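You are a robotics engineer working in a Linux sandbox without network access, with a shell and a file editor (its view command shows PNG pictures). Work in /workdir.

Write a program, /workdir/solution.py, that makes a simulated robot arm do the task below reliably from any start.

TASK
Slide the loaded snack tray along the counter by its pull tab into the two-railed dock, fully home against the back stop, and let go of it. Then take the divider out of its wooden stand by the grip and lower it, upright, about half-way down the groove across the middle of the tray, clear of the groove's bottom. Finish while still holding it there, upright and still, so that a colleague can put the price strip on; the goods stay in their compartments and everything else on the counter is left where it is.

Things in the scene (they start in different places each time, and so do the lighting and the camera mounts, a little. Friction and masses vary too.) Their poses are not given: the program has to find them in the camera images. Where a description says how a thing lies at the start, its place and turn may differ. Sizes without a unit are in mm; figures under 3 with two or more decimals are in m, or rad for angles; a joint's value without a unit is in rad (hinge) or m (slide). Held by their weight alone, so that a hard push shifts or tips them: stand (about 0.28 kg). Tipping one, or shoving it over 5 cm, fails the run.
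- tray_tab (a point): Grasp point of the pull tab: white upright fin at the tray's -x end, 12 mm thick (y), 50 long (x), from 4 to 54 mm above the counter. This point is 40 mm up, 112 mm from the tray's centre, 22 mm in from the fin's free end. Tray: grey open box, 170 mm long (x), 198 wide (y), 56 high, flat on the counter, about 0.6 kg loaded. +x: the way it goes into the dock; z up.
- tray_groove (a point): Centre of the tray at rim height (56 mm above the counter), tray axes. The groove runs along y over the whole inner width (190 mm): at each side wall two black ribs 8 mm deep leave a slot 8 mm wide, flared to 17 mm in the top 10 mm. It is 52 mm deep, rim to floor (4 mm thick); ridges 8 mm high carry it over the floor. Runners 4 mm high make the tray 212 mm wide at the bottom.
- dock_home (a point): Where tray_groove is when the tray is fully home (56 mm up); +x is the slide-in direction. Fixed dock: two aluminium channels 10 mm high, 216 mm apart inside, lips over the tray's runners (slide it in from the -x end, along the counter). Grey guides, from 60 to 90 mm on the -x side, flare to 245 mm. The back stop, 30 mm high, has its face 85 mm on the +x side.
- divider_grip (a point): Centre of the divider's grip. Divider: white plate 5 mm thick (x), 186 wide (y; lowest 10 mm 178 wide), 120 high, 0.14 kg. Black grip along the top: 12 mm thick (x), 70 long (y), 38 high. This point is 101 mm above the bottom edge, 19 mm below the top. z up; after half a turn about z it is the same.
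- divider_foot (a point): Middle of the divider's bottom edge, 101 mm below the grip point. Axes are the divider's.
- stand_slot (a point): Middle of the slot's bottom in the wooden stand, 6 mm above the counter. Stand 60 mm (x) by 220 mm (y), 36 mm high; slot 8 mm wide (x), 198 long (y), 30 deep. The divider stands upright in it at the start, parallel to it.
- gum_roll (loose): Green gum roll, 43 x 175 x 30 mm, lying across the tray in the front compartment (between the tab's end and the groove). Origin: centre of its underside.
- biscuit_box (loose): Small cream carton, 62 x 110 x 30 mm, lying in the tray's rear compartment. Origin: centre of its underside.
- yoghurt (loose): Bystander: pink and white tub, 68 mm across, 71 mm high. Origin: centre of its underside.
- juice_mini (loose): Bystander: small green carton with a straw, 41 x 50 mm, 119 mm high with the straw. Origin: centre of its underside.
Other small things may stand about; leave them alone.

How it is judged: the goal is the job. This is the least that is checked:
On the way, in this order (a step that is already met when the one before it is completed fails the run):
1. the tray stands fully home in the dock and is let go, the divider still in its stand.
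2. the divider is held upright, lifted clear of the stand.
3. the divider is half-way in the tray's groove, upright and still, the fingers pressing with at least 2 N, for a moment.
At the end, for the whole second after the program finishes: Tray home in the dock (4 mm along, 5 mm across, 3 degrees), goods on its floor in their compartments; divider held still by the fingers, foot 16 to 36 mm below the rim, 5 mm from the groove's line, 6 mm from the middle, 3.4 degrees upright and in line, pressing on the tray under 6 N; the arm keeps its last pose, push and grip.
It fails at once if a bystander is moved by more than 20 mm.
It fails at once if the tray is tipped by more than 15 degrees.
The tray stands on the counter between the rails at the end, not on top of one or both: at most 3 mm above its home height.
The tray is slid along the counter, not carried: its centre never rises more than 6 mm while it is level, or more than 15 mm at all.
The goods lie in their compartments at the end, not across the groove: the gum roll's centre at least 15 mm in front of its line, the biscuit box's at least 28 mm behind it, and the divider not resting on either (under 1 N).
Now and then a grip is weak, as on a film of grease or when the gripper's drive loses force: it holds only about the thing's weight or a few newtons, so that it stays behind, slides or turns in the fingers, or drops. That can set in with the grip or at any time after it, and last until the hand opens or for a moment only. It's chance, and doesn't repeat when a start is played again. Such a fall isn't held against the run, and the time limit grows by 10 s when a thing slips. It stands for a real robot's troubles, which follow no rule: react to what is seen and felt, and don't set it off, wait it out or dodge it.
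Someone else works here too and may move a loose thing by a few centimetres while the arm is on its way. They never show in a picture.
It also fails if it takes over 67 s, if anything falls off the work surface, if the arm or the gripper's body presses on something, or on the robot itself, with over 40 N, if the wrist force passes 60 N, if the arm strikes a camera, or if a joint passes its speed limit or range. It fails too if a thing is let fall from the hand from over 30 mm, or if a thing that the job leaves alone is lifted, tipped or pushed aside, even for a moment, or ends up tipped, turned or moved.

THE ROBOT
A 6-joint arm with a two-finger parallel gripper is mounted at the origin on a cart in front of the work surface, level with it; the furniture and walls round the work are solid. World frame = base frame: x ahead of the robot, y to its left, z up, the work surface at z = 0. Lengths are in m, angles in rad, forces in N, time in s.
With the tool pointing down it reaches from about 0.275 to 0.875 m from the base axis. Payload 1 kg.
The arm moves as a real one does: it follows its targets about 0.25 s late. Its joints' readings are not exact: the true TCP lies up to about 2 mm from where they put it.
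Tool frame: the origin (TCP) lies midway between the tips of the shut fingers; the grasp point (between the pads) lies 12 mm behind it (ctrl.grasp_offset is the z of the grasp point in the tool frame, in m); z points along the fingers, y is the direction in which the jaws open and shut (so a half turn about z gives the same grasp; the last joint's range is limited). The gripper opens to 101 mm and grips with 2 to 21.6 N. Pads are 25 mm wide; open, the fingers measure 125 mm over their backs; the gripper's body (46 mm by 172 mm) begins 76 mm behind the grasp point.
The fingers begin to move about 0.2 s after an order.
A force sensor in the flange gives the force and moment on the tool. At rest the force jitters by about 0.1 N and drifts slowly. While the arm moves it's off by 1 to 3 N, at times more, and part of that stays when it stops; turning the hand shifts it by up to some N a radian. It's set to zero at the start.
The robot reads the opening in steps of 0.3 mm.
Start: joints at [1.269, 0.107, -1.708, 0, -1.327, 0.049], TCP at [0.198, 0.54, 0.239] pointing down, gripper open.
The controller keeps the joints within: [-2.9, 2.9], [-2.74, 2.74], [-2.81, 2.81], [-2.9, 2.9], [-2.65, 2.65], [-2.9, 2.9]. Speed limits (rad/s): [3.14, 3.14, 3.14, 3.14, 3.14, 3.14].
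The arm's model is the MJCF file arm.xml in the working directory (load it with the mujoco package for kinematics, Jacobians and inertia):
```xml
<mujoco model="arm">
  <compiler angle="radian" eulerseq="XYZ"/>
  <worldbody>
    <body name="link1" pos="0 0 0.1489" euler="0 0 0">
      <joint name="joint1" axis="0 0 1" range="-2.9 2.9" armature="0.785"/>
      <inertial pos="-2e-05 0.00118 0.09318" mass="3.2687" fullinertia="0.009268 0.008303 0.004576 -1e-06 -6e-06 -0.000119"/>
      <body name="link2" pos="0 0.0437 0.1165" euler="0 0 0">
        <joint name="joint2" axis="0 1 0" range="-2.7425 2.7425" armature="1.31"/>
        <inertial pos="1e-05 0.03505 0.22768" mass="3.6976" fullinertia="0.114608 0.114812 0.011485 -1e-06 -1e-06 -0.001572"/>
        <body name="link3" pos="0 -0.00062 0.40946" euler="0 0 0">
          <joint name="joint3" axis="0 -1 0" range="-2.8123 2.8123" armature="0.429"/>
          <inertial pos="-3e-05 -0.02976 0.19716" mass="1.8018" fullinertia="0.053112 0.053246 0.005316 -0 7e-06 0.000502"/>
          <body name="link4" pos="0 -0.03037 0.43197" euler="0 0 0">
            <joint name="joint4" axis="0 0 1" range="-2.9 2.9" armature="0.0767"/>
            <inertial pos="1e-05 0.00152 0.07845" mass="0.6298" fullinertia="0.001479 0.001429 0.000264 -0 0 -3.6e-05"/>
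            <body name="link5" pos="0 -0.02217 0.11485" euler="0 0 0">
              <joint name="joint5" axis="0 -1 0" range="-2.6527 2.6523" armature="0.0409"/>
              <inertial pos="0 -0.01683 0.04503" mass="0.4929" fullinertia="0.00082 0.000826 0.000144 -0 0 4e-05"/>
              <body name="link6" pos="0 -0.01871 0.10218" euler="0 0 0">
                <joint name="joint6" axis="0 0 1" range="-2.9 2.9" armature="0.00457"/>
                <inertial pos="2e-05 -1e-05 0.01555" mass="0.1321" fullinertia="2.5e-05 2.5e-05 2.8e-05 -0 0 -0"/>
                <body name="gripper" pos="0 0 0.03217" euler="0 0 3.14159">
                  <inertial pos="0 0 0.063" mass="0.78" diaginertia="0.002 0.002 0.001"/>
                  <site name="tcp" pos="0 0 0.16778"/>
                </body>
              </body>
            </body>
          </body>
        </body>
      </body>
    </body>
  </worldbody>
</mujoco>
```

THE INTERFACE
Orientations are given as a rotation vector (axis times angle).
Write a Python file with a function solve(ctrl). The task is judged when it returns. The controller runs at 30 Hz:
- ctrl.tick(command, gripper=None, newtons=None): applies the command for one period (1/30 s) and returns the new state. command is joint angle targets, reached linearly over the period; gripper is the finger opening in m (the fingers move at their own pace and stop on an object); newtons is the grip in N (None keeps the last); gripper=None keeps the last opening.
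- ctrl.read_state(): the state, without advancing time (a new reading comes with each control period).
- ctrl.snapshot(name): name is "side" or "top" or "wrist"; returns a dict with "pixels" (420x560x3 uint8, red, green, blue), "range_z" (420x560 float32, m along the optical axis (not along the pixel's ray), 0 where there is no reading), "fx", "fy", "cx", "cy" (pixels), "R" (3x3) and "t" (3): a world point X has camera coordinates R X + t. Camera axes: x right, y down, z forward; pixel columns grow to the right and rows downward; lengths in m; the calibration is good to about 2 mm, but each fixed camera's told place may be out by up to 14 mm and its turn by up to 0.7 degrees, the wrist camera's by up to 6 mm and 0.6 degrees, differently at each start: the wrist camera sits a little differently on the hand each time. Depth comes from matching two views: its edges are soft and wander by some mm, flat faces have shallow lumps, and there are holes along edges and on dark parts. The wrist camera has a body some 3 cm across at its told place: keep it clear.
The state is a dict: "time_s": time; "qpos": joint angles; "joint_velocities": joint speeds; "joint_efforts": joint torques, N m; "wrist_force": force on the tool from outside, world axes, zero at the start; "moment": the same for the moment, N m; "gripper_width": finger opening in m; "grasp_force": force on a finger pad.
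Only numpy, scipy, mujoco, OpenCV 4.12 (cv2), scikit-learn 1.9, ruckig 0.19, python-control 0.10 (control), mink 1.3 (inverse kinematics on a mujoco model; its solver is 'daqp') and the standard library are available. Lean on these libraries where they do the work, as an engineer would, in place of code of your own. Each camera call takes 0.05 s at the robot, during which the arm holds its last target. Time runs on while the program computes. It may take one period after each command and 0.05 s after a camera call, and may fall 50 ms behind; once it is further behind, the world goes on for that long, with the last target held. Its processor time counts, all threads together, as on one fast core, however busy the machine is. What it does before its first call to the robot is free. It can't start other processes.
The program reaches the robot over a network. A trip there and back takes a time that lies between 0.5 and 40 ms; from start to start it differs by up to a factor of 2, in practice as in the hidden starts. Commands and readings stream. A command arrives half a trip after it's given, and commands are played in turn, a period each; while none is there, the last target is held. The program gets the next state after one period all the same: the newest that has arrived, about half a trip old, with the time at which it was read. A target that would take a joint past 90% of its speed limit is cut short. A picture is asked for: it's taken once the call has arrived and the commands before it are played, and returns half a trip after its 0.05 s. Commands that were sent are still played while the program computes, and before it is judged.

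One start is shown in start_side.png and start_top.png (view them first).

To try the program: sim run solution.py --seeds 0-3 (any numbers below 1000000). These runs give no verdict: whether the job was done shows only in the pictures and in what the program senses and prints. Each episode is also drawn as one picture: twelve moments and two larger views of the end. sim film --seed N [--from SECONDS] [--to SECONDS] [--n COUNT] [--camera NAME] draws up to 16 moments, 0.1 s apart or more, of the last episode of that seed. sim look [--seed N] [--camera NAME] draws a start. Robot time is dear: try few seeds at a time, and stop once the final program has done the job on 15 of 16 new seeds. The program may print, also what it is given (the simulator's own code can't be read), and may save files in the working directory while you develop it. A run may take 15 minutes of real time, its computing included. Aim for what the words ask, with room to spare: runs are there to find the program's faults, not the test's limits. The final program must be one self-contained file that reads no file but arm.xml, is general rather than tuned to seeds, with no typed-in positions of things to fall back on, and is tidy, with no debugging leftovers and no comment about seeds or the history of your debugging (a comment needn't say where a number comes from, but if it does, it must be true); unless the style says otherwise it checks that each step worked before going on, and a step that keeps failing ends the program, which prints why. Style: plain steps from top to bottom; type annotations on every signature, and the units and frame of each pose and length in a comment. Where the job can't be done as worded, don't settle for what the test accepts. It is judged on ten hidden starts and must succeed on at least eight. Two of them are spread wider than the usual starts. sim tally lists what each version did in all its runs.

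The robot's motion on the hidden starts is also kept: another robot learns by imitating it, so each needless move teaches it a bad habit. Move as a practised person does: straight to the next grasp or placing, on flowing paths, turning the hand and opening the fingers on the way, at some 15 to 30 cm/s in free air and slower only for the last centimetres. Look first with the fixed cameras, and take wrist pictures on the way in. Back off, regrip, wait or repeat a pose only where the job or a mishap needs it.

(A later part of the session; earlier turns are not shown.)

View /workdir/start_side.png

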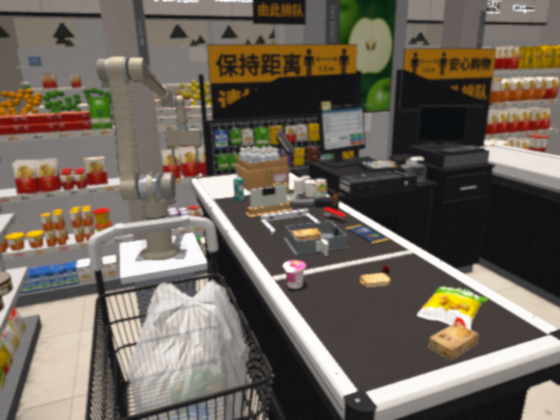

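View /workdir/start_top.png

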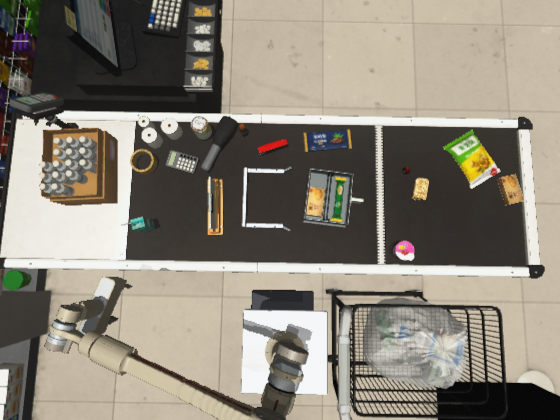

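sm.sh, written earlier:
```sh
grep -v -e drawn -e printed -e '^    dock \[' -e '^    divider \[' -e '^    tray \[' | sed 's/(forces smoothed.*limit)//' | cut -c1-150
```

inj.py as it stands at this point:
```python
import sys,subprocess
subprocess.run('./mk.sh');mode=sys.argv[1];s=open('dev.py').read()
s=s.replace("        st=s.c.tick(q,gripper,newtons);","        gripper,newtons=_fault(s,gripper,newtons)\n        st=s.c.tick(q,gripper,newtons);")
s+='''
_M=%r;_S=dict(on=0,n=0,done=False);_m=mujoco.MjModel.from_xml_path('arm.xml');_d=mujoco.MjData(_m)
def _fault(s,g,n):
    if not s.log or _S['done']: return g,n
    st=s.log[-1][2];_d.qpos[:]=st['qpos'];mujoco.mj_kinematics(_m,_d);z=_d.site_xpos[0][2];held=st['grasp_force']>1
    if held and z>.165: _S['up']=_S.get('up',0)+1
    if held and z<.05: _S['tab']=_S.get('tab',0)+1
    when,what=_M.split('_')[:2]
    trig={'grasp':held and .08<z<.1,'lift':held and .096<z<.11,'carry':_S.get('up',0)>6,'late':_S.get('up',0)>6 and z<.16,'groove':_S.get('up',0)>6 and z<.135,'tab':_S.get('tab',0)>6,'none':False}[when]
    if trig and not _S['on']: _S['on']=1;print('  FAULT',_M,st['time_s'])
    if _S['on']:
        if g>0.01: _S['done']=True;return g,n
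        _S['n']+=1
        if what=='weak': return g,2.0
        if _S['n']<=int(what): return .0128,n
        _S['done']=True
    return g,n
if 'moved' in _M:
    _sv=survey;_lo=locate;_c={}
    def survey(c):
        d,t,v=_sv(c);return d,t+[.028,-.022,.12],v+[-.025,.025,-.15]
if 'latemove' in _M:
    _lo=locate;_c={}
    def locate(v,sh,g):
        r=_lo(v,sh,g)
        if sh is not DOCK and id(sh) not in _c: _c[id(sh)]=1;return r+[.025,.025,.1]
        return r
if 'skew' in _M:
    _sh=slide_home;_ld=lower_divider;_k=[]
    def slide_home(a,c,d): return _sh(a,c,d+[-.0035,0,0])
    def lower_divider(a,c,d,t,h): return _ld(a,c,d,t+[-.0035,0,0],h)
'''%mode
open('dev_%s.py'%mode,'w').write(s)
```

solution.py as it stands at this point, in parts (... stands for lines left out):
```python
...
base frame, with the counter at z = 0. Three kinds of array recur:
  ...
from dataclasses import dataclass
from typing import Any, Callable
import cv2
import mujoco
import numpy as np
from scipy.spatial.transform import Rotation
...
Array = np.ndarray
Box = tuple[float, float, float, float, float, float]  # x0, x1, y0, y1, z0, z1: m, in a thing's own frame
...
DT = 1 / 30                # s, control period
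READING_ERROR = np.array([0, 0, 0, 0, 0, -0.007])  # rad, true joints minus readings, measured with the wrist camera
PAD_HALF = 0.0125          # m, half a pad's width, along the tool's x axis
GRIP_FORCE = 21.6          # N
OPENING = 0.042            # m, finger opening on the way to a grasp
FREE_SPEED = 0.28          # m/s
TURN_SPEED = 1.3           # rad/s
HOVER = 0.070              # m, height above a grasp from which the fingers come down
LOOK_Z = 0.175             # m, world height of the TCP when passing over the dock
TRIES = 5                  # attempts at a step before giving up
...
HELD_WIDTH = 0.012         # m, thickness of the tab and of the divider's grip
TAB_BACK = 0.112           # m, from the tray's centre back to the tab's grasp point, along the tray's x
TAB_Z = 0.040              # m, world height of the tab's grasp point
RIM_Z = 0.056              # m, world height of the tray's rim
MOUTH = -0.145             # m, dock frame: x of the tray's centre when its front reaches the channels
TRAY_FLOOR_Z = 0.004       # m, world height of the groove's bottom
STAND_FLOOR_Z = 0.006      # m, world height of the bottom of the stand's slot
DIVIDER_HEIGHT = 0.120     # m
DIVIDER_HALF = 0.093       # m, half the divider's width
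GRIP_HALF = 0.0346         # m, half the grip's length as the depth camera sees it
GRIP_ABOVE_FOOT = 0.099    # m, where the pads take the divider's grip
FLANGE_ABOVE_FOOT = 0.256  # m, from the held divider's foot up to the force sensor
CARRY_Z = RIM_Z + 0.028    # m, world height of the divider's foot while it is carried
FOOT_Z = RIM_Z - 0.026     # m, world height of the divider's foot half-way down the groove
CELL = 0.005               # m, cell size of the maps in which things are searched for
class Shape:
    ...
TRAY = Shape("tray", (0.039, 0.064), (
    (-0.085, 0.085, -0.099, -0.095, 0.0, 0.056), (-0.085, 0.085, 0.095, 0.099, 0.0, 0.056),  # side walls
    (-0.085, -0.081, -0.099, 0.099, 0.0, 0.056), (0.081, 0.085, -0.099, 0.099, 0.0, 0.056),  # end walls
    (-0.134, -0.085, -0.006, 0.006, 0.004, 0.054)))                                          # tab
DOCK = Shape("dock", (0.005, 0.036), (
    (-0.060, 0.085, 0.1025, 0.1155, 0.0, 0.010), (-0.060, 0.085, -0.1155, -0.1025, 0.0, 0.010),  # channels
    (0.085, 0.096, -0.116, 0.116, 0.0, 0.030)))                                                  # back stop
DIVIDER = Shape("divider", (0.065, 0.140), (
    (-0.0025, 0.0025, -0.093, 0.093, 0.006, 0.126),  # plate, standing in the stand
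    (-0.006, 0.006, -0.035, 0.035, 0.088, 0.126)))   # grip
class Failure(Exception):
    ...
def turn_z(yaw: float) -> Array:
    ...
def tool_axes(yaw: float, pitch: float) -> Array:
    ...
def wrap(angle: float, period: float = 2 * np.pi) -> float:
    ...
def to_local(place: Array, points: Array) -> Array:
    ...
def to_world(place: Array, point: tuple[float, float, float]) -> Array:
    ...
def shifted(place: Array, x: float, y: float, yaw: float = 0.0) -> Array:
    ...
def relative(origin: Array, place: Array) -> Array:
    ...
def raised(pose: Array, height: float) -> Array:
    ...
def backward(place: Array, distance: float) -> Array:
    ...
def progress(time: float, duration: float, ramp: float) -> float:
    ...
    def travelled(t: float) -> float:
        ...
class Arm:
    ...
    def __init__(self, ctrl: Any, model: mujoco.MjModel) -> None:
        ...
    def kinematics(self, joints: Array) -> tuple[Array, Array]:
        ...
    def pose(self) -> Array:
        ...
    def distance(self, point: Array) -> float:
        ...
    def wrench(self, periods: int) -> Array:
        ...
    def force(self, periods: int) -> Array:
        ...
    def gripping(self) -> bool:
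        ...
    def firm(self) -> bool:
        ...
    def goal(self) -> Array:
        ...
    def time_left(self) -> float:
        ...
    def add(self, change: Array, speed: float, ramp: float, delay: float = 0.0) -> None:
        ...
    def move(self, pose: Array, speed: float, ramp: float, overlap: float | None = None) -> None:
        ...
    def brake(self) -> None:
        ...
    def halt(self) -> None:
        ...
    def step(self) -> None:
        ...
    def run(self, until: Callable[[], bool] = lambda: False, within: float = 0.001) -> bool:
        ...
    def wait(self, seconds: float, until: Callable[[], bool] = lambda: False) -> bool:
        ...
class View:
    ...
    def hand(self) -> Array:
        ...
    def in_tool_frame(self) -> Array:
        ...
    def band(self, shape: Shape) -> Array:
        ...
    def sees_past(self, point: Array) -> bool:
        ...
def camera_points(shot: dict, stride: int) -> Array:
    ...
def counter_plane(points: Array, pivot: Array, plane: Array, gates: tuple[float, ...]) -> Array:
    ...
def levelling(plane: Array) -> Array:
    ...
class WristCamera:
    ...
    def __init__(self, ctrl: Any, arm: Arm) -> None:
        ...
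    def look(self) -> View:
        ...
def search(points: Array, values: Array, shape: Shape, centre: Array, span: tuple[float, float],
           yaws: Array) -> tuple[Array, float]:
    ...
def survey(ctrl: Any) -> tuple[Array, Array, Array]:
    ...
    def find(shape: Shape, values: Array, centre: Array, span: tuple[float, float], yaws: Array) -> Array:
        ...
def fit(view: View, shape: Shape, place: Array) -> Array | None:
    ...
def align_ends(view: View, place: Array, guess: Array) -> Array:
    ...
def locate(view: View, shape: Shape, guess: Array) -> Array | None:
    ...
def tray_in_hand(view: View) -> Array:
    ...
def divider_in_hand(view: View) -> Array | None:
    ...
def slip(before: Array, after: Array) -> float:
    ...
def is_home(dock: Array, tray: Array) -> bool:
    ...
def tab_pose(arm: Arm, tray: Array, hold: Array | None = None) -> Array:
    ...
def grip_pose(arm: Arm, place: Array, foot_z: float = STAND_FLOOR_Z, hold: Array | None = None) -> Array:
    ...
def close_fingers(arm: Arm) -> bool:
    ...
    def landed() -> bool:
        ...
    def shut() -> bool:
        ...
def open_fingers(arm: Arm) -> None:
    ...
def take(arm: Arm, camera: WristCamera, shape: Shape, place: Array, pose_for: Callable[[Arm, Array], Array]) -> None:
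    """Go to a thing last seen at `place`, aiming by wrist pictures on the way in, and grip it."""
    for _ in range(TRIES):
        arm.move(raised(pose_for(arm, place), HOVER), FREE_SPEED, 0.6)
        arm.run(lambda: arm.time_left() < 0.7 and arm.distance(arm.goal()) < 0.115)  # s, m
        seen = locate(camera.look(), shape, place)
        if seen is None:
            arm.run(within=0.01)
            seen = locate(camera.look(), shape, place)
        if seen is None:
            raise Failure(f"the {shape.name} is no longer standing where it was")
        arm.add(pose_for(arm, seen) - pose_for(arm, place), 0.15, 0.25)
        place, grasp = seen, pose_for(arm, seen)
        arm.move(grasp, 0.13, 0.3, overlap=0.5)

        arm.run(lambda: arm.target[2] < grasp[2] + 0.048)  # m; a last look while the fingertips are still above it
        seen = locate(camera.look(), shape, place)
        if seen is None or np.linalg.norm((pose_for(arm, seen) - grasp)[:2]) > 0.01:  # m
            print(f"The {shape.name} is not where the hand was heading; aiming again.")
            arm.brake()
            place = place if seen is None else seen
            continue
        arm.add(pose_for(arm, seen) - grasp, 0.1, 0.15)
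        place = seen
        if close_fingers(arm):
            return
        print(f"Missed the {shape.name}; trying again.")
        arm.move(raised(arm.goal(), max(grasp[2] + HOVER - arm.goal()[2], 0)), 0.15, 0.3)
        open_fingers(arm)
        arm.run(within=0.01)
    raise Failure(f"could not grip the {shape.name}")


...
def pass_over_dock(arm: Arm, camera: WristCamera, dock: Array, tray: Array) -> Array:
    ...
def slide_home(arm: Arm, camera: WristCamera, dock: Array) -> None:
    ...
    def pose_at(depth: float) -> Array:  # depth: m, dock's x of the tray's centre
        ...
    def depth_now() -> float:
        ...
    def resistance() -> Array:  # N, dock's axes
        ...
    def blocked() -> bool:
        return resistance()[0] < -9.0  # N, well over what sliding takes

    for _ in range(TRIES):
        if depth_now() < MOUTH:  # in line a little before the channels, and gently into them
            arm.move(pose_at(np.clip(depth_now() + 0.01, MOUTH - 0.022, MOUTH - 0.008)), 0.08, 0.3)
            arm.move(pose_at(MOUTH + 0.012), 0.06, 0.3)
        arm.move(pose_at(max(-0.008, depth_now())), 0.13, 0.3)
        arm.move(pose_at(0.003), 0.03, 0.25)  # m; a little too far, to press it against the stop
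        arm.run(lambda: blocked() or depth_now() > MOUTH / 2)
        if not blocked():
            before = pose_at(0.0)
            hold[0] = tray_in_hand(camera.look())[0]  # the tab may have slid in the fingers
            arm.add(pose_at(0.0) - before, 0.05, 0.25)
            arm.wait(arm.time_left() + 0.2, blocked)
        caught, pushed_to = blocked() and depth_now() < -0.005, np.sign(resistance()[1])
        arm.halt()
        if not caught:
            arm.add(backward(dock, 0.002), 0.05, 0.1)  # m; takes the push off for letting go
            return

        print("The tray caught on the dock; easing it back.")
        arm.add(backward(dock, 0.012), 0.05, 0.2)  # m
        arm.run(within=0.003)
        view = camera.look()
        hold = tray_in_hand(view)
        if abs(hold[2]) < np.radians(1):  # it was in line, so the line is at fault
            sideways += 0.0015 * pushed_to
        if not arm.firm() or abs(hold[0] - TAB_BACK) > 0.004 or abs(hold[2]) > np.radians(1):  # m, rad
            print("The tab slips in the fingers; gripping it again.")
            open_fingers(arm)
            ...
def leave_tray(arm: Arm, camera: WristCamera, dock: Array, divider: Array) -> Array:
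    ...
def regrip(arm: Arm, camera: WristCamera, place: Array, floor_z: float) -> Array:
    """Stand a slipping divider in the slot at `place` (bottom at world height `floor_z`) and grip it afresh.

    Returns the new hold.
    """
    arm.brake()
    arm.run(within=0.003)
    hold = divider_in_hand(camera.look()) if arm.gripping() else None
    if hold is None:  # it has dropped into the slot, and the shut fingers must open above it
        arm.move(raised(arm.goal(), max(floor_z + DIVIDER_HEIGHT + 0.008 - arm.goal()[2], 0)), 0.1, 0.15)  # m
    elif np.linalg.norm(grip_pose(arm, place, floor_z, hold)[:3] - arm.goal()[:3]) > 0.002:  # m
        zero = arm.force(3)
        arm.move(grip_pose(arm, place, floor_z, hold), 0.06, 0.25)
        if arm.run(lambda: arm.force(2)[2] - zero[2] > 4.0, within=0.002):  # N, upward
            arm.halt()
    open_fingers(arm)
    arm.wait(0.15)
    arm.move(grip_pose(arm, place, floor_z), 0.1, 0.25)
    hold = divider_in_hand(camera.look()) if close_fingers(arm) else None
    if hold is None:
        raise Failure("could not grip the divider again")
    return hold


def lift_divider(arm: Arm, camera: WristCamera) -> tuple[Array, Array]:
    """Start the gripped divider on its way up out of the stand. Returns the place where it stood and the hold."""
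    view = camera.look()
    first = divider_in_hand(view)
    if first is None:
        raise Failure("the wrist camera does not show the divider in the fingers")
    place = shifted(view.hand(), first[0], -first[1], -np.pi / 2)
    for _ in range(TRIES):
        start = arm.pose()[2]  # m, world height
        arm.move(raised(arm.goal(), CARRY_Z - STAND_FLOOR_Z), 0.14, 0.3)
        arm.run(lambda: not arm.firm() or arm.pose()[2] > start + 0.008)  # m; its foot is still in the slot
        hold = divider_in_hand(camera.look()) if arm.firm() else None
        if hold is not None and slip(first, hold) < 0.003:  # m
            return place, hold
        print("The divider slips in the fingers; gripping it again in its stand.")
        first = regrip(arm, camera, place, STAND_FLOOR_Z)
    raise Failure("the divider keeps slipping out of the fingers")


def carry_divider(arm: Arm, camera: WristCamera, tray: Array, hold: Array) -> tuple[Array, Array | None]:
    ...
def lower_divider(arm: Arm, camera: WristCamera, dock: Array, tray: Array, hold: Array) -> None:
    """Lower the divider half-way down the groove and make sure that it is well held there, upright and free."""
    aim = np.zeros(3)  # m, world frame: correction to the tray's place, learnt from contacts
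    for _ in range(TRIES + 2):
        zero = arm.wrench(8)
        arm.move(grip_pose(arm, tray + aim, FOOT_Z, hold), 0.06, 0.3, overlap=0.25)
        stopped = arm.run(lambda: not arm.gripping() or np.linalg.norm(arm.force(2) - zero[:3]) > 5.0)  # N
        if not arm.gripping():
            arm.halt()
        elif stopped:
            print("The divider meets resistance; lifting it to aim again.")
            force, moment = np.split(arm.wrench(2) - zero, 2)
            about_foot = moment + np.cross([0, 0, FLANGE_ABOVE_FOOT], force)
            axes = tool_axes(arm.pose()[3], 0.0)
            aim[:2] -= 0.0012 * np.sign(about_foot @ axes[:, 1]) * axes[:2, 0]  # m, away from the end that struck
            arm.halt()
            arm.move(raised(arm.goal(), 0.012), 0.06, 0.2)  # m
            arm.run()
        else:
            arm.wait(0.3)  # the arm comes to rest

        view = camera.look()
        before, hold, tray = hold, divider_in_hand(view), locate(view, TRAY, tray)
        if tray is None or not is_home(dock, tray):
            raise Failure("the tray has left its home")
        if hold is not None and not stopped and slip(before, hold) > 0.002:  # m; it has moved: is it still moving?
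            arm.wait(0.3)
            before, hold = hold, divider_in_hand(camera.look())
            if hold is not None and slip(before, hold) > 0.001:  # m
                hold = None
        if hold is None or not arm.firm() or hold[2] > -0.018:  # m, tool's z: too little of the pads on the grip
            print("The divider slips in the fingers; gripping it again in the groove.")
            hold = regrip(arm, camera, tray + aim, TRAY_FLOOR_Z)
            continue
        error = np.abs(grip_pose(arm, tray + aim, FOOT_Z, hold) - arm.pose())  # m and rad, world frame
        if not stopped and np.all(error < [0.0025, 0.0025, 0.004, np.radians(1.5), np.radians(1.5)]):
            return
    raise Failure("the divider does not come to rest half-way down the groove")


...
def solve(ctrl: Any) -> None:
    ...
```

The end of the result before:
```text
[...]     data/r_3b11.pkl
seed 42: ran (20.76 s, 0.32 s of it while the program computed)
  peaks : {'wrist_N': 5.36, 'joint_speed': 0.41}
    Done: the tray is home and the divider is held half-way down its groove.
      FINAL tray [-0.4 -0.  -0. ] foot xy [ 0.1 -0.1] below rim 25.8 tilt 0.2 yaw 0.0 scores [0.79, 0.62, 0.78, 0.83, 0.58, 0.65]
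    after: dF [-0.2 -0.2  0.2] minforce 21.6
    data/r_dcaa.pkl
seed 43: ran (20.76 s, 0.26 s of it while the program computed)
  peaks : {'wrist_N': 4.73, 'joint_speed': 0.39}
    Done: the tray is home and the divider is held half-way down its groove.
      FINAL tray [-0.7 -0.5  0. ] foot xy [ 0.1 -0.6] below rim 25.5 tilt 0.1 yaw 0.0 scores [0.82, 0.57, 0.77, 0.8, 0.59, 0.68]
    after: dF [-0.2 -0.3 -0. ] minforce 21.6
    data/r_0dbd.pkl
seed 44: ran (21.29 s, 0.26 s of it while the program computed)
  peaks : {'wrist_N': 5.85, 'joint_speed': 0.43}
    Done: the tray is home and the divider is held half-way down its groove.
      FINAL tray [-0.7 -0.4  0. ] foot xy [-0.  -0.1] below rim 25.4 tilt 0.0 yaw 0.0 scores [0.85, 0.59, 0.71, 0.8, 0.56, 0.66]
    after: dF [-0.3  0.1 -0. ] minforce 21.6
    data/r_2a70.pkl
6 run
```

```bash
cd /workdir; python - <<'E'
s=open('solution.py').read()
def rep(a,b):
    global s
    assert s.count(a)==1,(s.count(a),a); s=s.replace(a,b)
a=s.index("    hold = divider_in_hand(camera.look()) if arm.gripping() else None");b=s.index("    open_fingers(arm)\n    arm.wait(0.15)")
s=s[:a]+'''    if arm.gripping():
        zero, seated = arm.force(3), grip_pose(arm, place, floor_z, divider_in_hand(camera.look()))
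        if np.linalg.norm(seated[:3] - arm.goal()[:3]) > 0.002:  # m
            arm.move(seated, 0.06, 0.25)
            if arm.run(lambda: arm.force(2)[2] - zero[2] > 4.0, within=0.002):  # N, upward
                arm.halt()
    else:  # it has dropped into the slot, and the shut fingers must open above it
        arm.move(raised(arm.goal(), max(floor_z + DIVIDER_HEIGHT + 0.008 - arm.goal()[2], 0)), 0.1, 0.15)  # m
'''+s[b:]
rep('''        view = camera.look()
        hold = divider_in_hand(view)
        if hold is None or not arm.gripping():
            return tray, None
''','''        if not arm.gripping():
            return tray, None
        view = camera.look()
        seen = divider_in_hand(view)
        hold = hold if seen is None else seen
''')
open('solution.py','w').write(s)
s=open('inj.py').read()
s=s.replace("if 'skew' in _M:",'''if 'short' in _M:
    _sh2=slide_home;_k2=[]
    def slide_home(a,c,d):
        _k2.append(1);return _sh2(a,c,shifted(d,-.012,0) if len(_k2)==1 else d)
if 'skew' in _M:''')
open('inj.py','w').write(s)
E
i=50; for m in groove_6_short lift_2_moved late_1_latemove tab_weak_skew; do python inj.py $m; echo "== $m"; sim run dev_$m.py --seeds $i | tee -a all.log | bash sm.sh | grep -v -e 'in hand'; i=$((i+1)); done
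```

```text
== groove_6_short
seed 50: ran (30.38 s, 0.25 s of it while the program computed)
  peaks : {'wrist_N': 6.59, 'joint_speed': 0.42}
      home? [-9.14  0.02  0.05]
    The tray is not home yet; going back to push it in.
      home? [-0.24 -0.45 -0.13]
      hold [  0.95  -0.48 -31.11   0.09] [0.486 0.471 0.094]
      hold [  0.76  -0.49 -31.16   0.15] [0.483 0.469 0.11 ]
      hold [  0.92  -0.51 -31.05   0.09] [0.522 0.313 0.174]
      hold [  0.9   -0.46 -31.3    0.42] [0.57  0.092 0.175]
      FAULT groove_6_short 22.8083
    The divider meets resistance; lifting it to aim again.
      hold [-0.73 -0.37 -2.9   1.03] [0.578 0.058 0.132]
      home? [-0.22 -1.24 -0.12]
    The divider slips in the fingers; gripping it again in the groove.
      hold [-0.7  -0.38 -2.59  0.82] [0.578 0.058 0.133]
      hold [ -0.11  -0.42 -31.42   0.17] [0.578 0.059 0.092]
      hold [ -0.13  -0.42 -31.23  -0.03] [0.578 0.058 0.119]
      home? [-0.33 -1.17 -0.1 ]
    Done: the tray is home and the divider is held half-way down its groove.
      FINAL tray [-0.3 -1.2 -0.1] foot xy [0.2 0.6] below rim 26.1 tilt 0.2 yaw -0.0 scores [0.83, 0.58, 0.7, 0.82, 0.58, 0.68]
    after: dF [ 0.3 -0.  -0.2] minforce 21.6
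    data/r_ceb1.pkl
1 run
== lift_2_moved
seed 51: ran (23.75 s, 0.24 s of it while the program computed)
  peaks : {'wrist_N': 6.04, 'joint_speed': 0.41}
      home? [-0.05  0.32 -0.15]
      hold [ -1.49  -0.34 -31.36   0.08] [0.479 0.389 0.094]
      FAULT lift_2_moved 14.1333
      hold [ -1.42  -0.32 -31.39   0.14] [0.477 0.388 0.11 ]
    The divider has left the fingers; looking for it in its stand.
      hold [  1.24  -0.36 -31.37   0.14] [0.472 0.389 0.094]
      hold [  1.17  -0.37 -31.39   0.08] [0.469 0.387 0.106]
      hold [  1.39  -0.4  -31.43   0.19] [0.507 0.241 0.173]
      hold [  1.39  -0.35 -31.32   0.16] [0.556 0.022 0.173]
      hold [  1.39  -0.4  -31.29   0.1 ] [ 0.564 -0.007  0.119]
      home? [-0.26 -0.2  -0.17]
    Done: the tray is home and the divider is held half-way down its groove.
      FINAL tray [-0.3 -0.2 -0.2] foot xy [ 0.1 -0.5] below rim 25.5 tilt 0.1 yaw 0.1 scores [0.84, 0.64, 0.75, 0.8, 0.53, 0.74]
    after: dF [-0.   0.3  0.2] minforce 21.6
    data/r_ab9c.pkl
1 run
== late_1_latemove
seed 52: ran (24.07 s, 0.23 s of it while the program computed)
  peaks : {'wrist_N': 6.17, 'joint_speed': 0.44}
    The tray is not where the hand was heading; aiming again.
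      home? [-0.03  0.2   0.02]
    The divider is not where the hand was heading; aiming again.
      hold [  1.5   -0.3  -31.37   0.16] [0.482 0.375 0.094]
      hold [  1.41  -0.22 -31.13  -0.01] [0.48  0.373 0.106]
      hold [  1.53  -0.29 -31.2    0.03] [0.509 0.234 0.174]
      hold [  1.61  -0.29 -31.46   0.33] [0.545 0.023 0.174]
      FAULT late_1_latemove 19.0917
      hold [  1.49  -0.3  -21.06   0.43] [ 0.551 -0.007  0.119]
      home? [-0.13 -0.19 -0.1 ]
      hold [  1.22  -0.29 -21.05   0.37] [ 0.551 -0.007  0.119]
      hold [  1.31  -0.26 -20.95   0.26] [ 0.552 -0.007  0.129]
      home? [-0.19 -0.25 -0.07]
    Done: the tray is home and the divider is held half-way down its groove.
      FINAL tray [-0.2 -0.3 -0.1] foot xy [ 0.1 -0.5] below rim 26.0 tilt 0.2 yaw -0.0 scores [0.85, 0.59, 0.77, 0.8, 0.53, 0.67]
    after: dF [ 0.2 -0.1  0. ] minforce 21.6
    data/r_a6cf.pkl
1 run
== tab_weak_skew
seed 53: ran (25.11 s, 0.25 s of it while the program computed)
  peaks : {'wrist_N': 12.24, 'joint_speed': 0.43}
      FAULT tab_weak_skew 5.9417
    The tray caught on the dock; easing it back.
      TAB SLID [104.03   0.34   0.11]
    The tab slips in the fingers; gripping it again.
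      TAB SLID [108.99  -0.03  -0.09]
      home? [-0.27  1.62  0.02]
      hold [ -2.11  -0.33 -31.18   0.14] [0.538 0.435 0.095]
      hold [ -2.2   -0.32 -31.16   0.19] [0.536 0.433 0.109]
      hold [ -2.32  -0.34 -31.15   0.1 ] [0.548 0.301 0.174]
      hold [ -2.11  -0.29 -31.36   0.34] [0.56  0.105 0.175]
      hold [ -2.13  -0.34 -31.35   0.31] [0.559 0.076 0.119]
      home? [-0.5   1.14  0.03]
      hold [ -2.01  -0.37 -31.33   0.34] [0.561 0.075 0.119]
      home? [-0.58  1.22  0.  ]
    Done: the tray is home and the divider is held half-way down its groove.
      FINAL tray [-0.6  1.2  0. ] foot xy [ 0.1 -0.2] below rim 25.8 tilt 0.0 yaw 0.0 scores [0.86, 0.59, 0.75, 0.82, 0.58, 0.67]
    after: dF [-0.1 -0.2  0. ] minforce 21.6
    data/r_d3a6.pkl
1 run
```

```bash
cd /workdir; sim run solution.py --seeds 1000-1007 | tee -a final.log | bash sm.sh
```

```bash
cd /workdir; sim run solution.py --seeds 1008-1015 | tee -a final.log | bash sm.sh
```

```text
seed 1000: ran (20.34 s, 0.22 s of it while the program computed)
  peaks : {'wrist_N': 5.76, 'joint_speed': 0.33}
    Done: the tray is home and the divider is held half-way down its groove.
seed 1001: ran (19.4 s, 0.22 s of it while the program computed)
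  peaks : {'wrist_N': 6.0, 'joint_speed': 0.46}
    Done: the tray is home and the divider is held half-way down its groove.
seed 1002: ran (18.71 s, 0.22 s of it while the program computed)
  peaks : {'wrist_N': 6.01, 'joint_speed': 0.5}
    Done: the tray is home and the divider is held half-way down its groove.
seed 1003: ran (18.63 s, 0.22 s of it while the program computed)
  peaks : {'wrist_N': 6.2, 'joint_speed': 0.57}
    Done: the tray is home and the divider is held half-way down its groove.
seed 1004: ran (22.0 s, 0.23 s of it while the program computed)
  peaks : {'wrist_N': 6.57, 'joint_speed': 0.35}
    The divider slips in the fingers; gripping it again in its stand.
    The divider slips in the fingers; gripping it again in its stand.
    Done: the tray is home and the divider is held half-way down its groove.
seed 1005: ran (18.03 s, 0.21 s of it while the program computed)
  peaks : {'wrist_N': 6.32, 'joint_speed': 0.5}
    Done: the tray is home and the divider is held half-way down its groove.
seed 1006: ran (19.47 s, 0.21 s of it while the program computed)
  peaks : {'wrist_N': 6.11, 'joint_speed': 0.35}
    Done: the tray is home and the divider is held half-way down its groove.
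seed 1007: ran (17.9 s, 0.23 s of it while the program computed)
  peaks : {'wrist_N': 6.57, 'joint_speed': 0.53}
    Done: the tray is home and the divider is held half-way down its groove.
8 run
```

```text
seed 1008: ran (18.87 s, 0.23 s of it while the program computed)
  peaks : {'wrist_N': 3.32, 'joint_speed': 0.46}
    Done: the tray is home and the divider is held half-way down its groove.
seed 1009: ran (18.24 s, 0.22 s of it while the program computed)
  peaks : {'wrist_N': 5.7, 'joint_speed': 0.52}
    Done: the tray is home and the divider is held half-way down its groove.
seed 1010: ran (17.99 s, 0.22 s of it while the program computed)
  peaks : {'wrist_N': 6.67, 'joint_speed': 0.52}
    Done: the tray is home and the divider is held half-way down its groove.
seed 1011: ran (18.08 s, 0.22 s of it while the program computed)
  peaks : {'wrist_N': 6.68, 'joint_speed': 0.48}
    Done: the tray is home and the divider is held half-way down its groove.
seed 1012: ran (17.41 s, 0.18 s of it while the program computed)
  peaks : {'wrist_N': 6.96, 'joint_speed': 0.49}
    Done: the tray is home and the divider is held half-way down its groove.
seed 1013: ran (19.17 s, 0.21 s of it while the program computed)
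  peaks : {'wrist_N': 5.43, 'joint_speed': 0.38}
    Done: the tray is home and the divider is held half-way down its groove.
seed 1014: ran (17.95 s, 0.22 s of it while the program computed)
  peaks : {'wrist_N': 5.82, 'joint_speed': 0.53}
    Done: the tray is home and the divider is held half-way down its groove.
seed 1015: ran (19.51 s, 0.2 s of it while the program computed)
  peaks : {'wrist_N': 6.27, 'joint_speed': 0.4}
    Done: the tray is home and the divider is held half-way down its groove.
8 run
```

```bash
cd /workdir; python - <<'E'
import re,cv2,numpy as np
fs=re.findall(r'picture: (\S+)',open('final.log').read());T=[]
for f in fs:
    I=cv2.imread(f);w=cv2.resize(I[675:1125,0:600],(320,240),interpolation=cv2.INTER_AREA);t=cv2.resize(I[795:985,700:1080],(480,240));x=np.hstack([w,t]);cv2.putText(x,f[-8:-4],(4,230),0,.7,(0,255,255),2);T.append(x)
for k,n in enumerate('ab'): cv2.imwrite(n+'.png',np.vstack([np.hstack(T[8*k+i:8*k+i+2]) for i in range(0,8,2)]))
E
sim film --seed 1004 --from 12.5 --to 21.5 --n 12 --camera wrist; sim tally solution.py | tail -8
```

View /workdir/a.png

View /workdir/b.png

```text
picture: /workdir/pics/part_0_1004.png
version 15, dev_late_weak.py: 1 runs, on seeds 34; peak wrist force 6 N, highest fall 0 mm, largest shift of a thing to be left alone 0 mm
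version 16, dev_tab_weak_skew.py: 1 runs, on seeds 35; peak wrist force 12 N, highest fall 0 mm, largest shift of a thing to be left alone 0 mm
version 17, dev.py: 6 runs, on seeds 17,40-44; peak wrist force 7 N, highest fall 0 mm, largest shift of a thing to be left alone 0 mm
version 18, dev_groove_6_short.py: 1 runs, on seeds 50; peak wrist force 7 N, highest fall 13 mm, largest shift of a thing to be left alone 0 mm
version 19, dev_lift_2_moved.py: 1 runs, on seeds 51; peak wrist force 6 N, highest fall 6 mm, largest shift of a thing to be left alone 0 mm
version 20, dev_late_1_latemove.py: 1 runs, on seeds 52; peak wrist force 6 N, highest fall 4 mm, largest shift of a thing to be left alone 0 mm
version 21, dev_tab_weak_skew.py: 1 runs, on seeds 53; peak wrist force 12 N, highest fall 0 mm, largest shift of a thing to be left alone 0 mm
version 22, solution.py as it stands: 16 runs, on seeds 1000-1015; peak wrist force 7 N, highest fall 0 mm, largest shift of a thing to be left alone 0 mm
```

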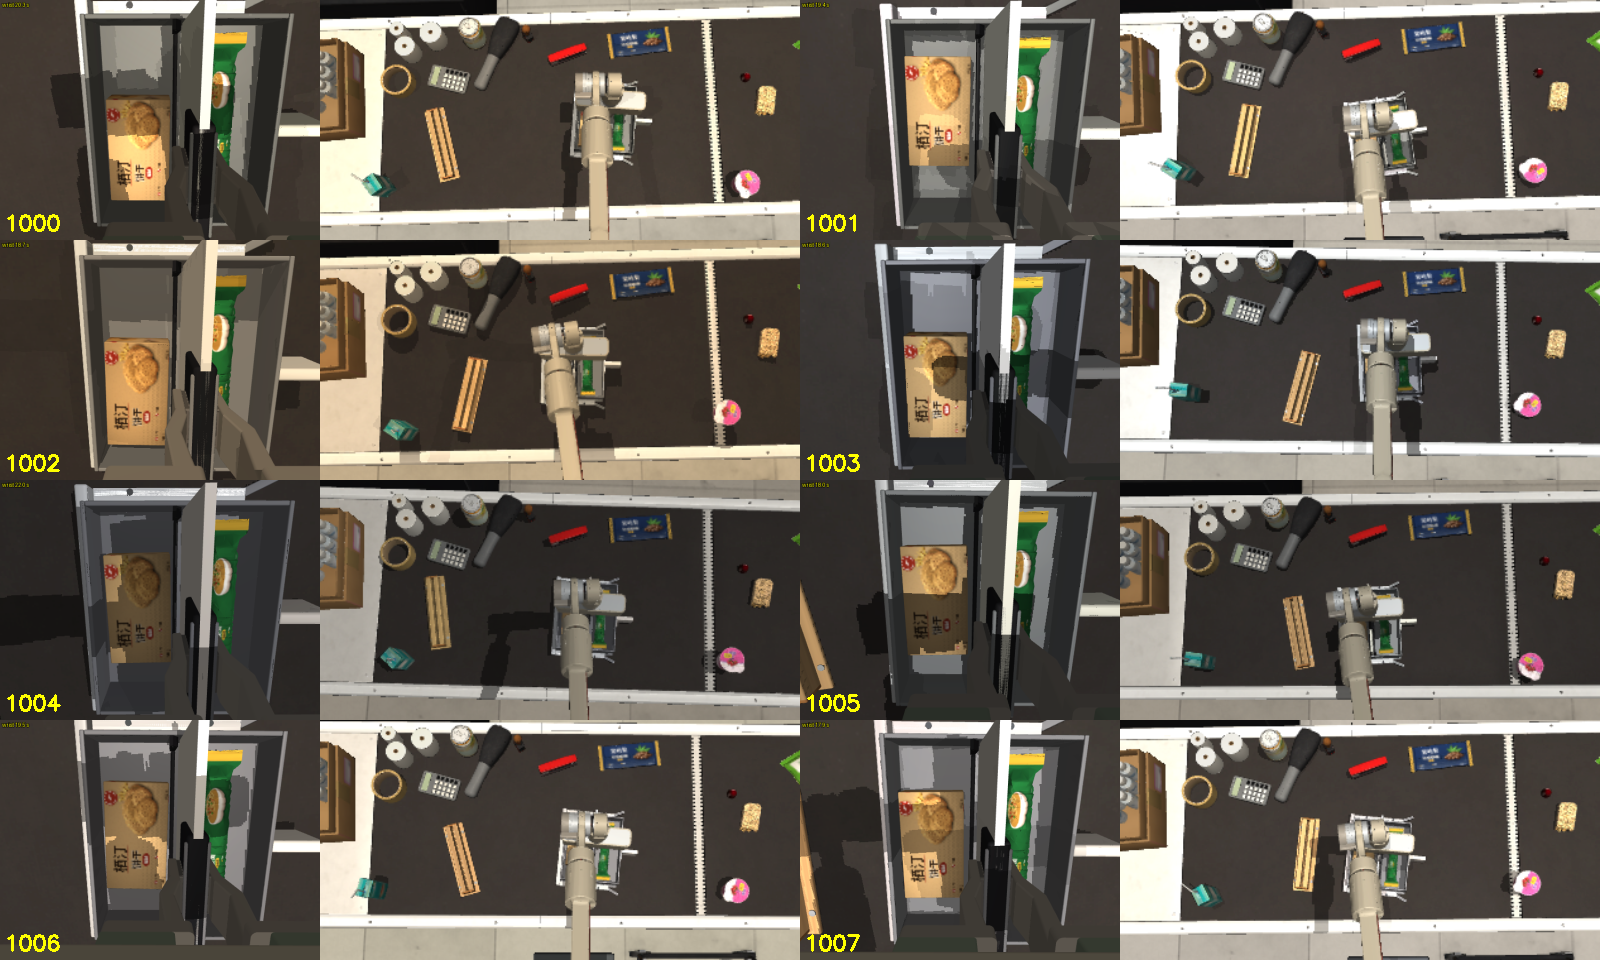

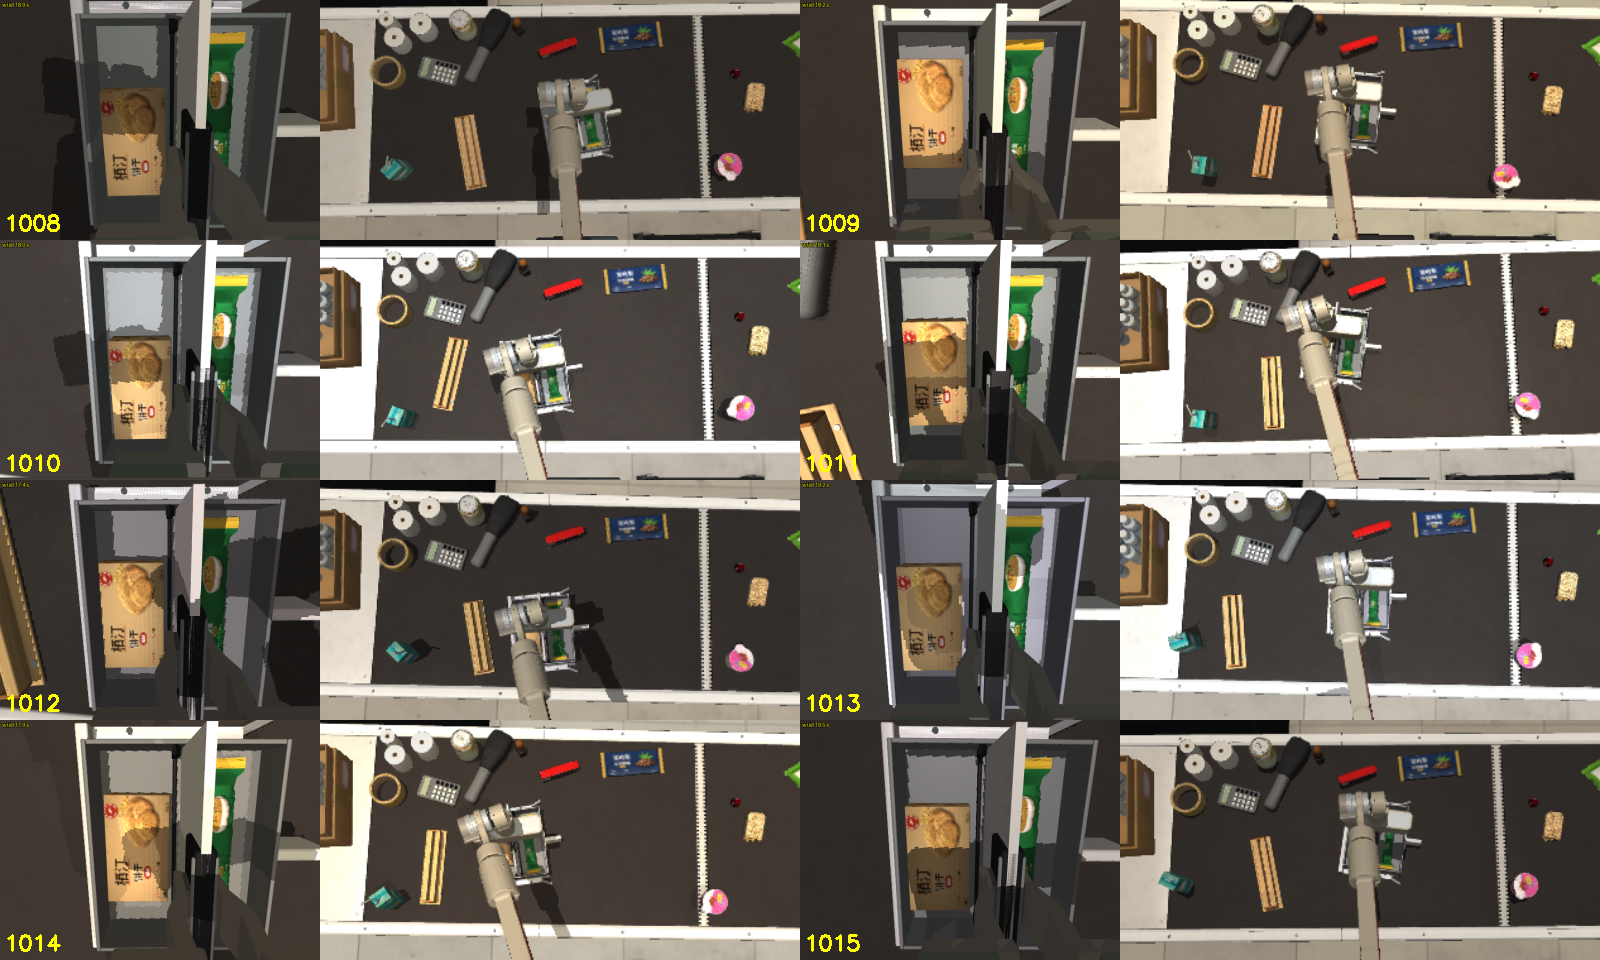

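```bash
cd /workdir; sim tally | cut -c1-190; mkdir -p dev; for f in *.py *.sh *.log a.png b.png c.png data; do [ "$f" != solution.py ] && mv "$f" dev/; done; rm -rf __pycache__; ls; grep -n -i -e seed -e dbg -e debug solution.py; wc -l solution.py
```

```text
versions 1-10: 53 runs
version 11, dev_grasp_weak_moved.py: 1 runs, on seeds 30; peak wrist force 6 N, highest fall 0 mm, largest shift of a thing to be left alone 0 mm
version 12, dev_lift_6_latemove.py: 1 runs, on seeds 31; peak wrist force 6 N, highest fall 22 mm, largest shift of a thing to be left alone 0 mm
version 13, dev_carry_2_skew.py: 1 runs, on seeds 32; peak wrist force 8 N, highest fall 32 mm, largest shift of a thing to be left alone 0 mm
version 14, dev_groove_6.py: 1 runs, on seeds 33; peak wrist force 6 N, highest fall 12 mm, largest shift of a thing to be left alone 0 mm
version 15, dev_late_weak.py: 1 runs, on seeds 34; peak wrist force 6 N, highest fall 0 mm, largest shift of a thing to be left alone 0 mm
version 16, dev_tab_weak_skew.py: 1 runs, on seeds 35; peak wrist force 12 N, highest fall 0 mm, largest shift of a thing to be left alone 0 mm
version 17, dev.py: 6 runs, on seeds 17,40-44; peak wrist force 7 N, highest fall 0 mm, largest shift of a thing to be left alone 0 mm
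version 18, dev_groove_6_short.py: 1 runs, on seeds 50; peak wrist force 7 N, highest fall 13 mm, largest shift of a thing to be left alone 0 mm
version 19, dev_lift_2_moved.py: 1 runs, on seeds 51; peak wrist force 6 N, highest fall 6 mm, largest shift of a thing to be left alone 0 mm
version 20, dev_late_1_latemove.py: 1 runs, on seeds 52; peak wrist force 6 N, highest fall 4 mm, largest shift of a thing to be left alone 0 mm
version 21, dev_tab_weak_skew.py: 1 runs, on seeds 53; peak wrist force 12 N, highest fall 0 mm, largest shift of a thing to be left alone 0 mm
version 22, solution.py as it stands: 16 runs, on seeds 1000-1015; peak wrist force 7 N, highest fall 0 mm, largest shift of a thing to be left alone 0 mm
arm.xml
dev
pics
solution.py
start_side.png
start_top.png
824 solution.py
```

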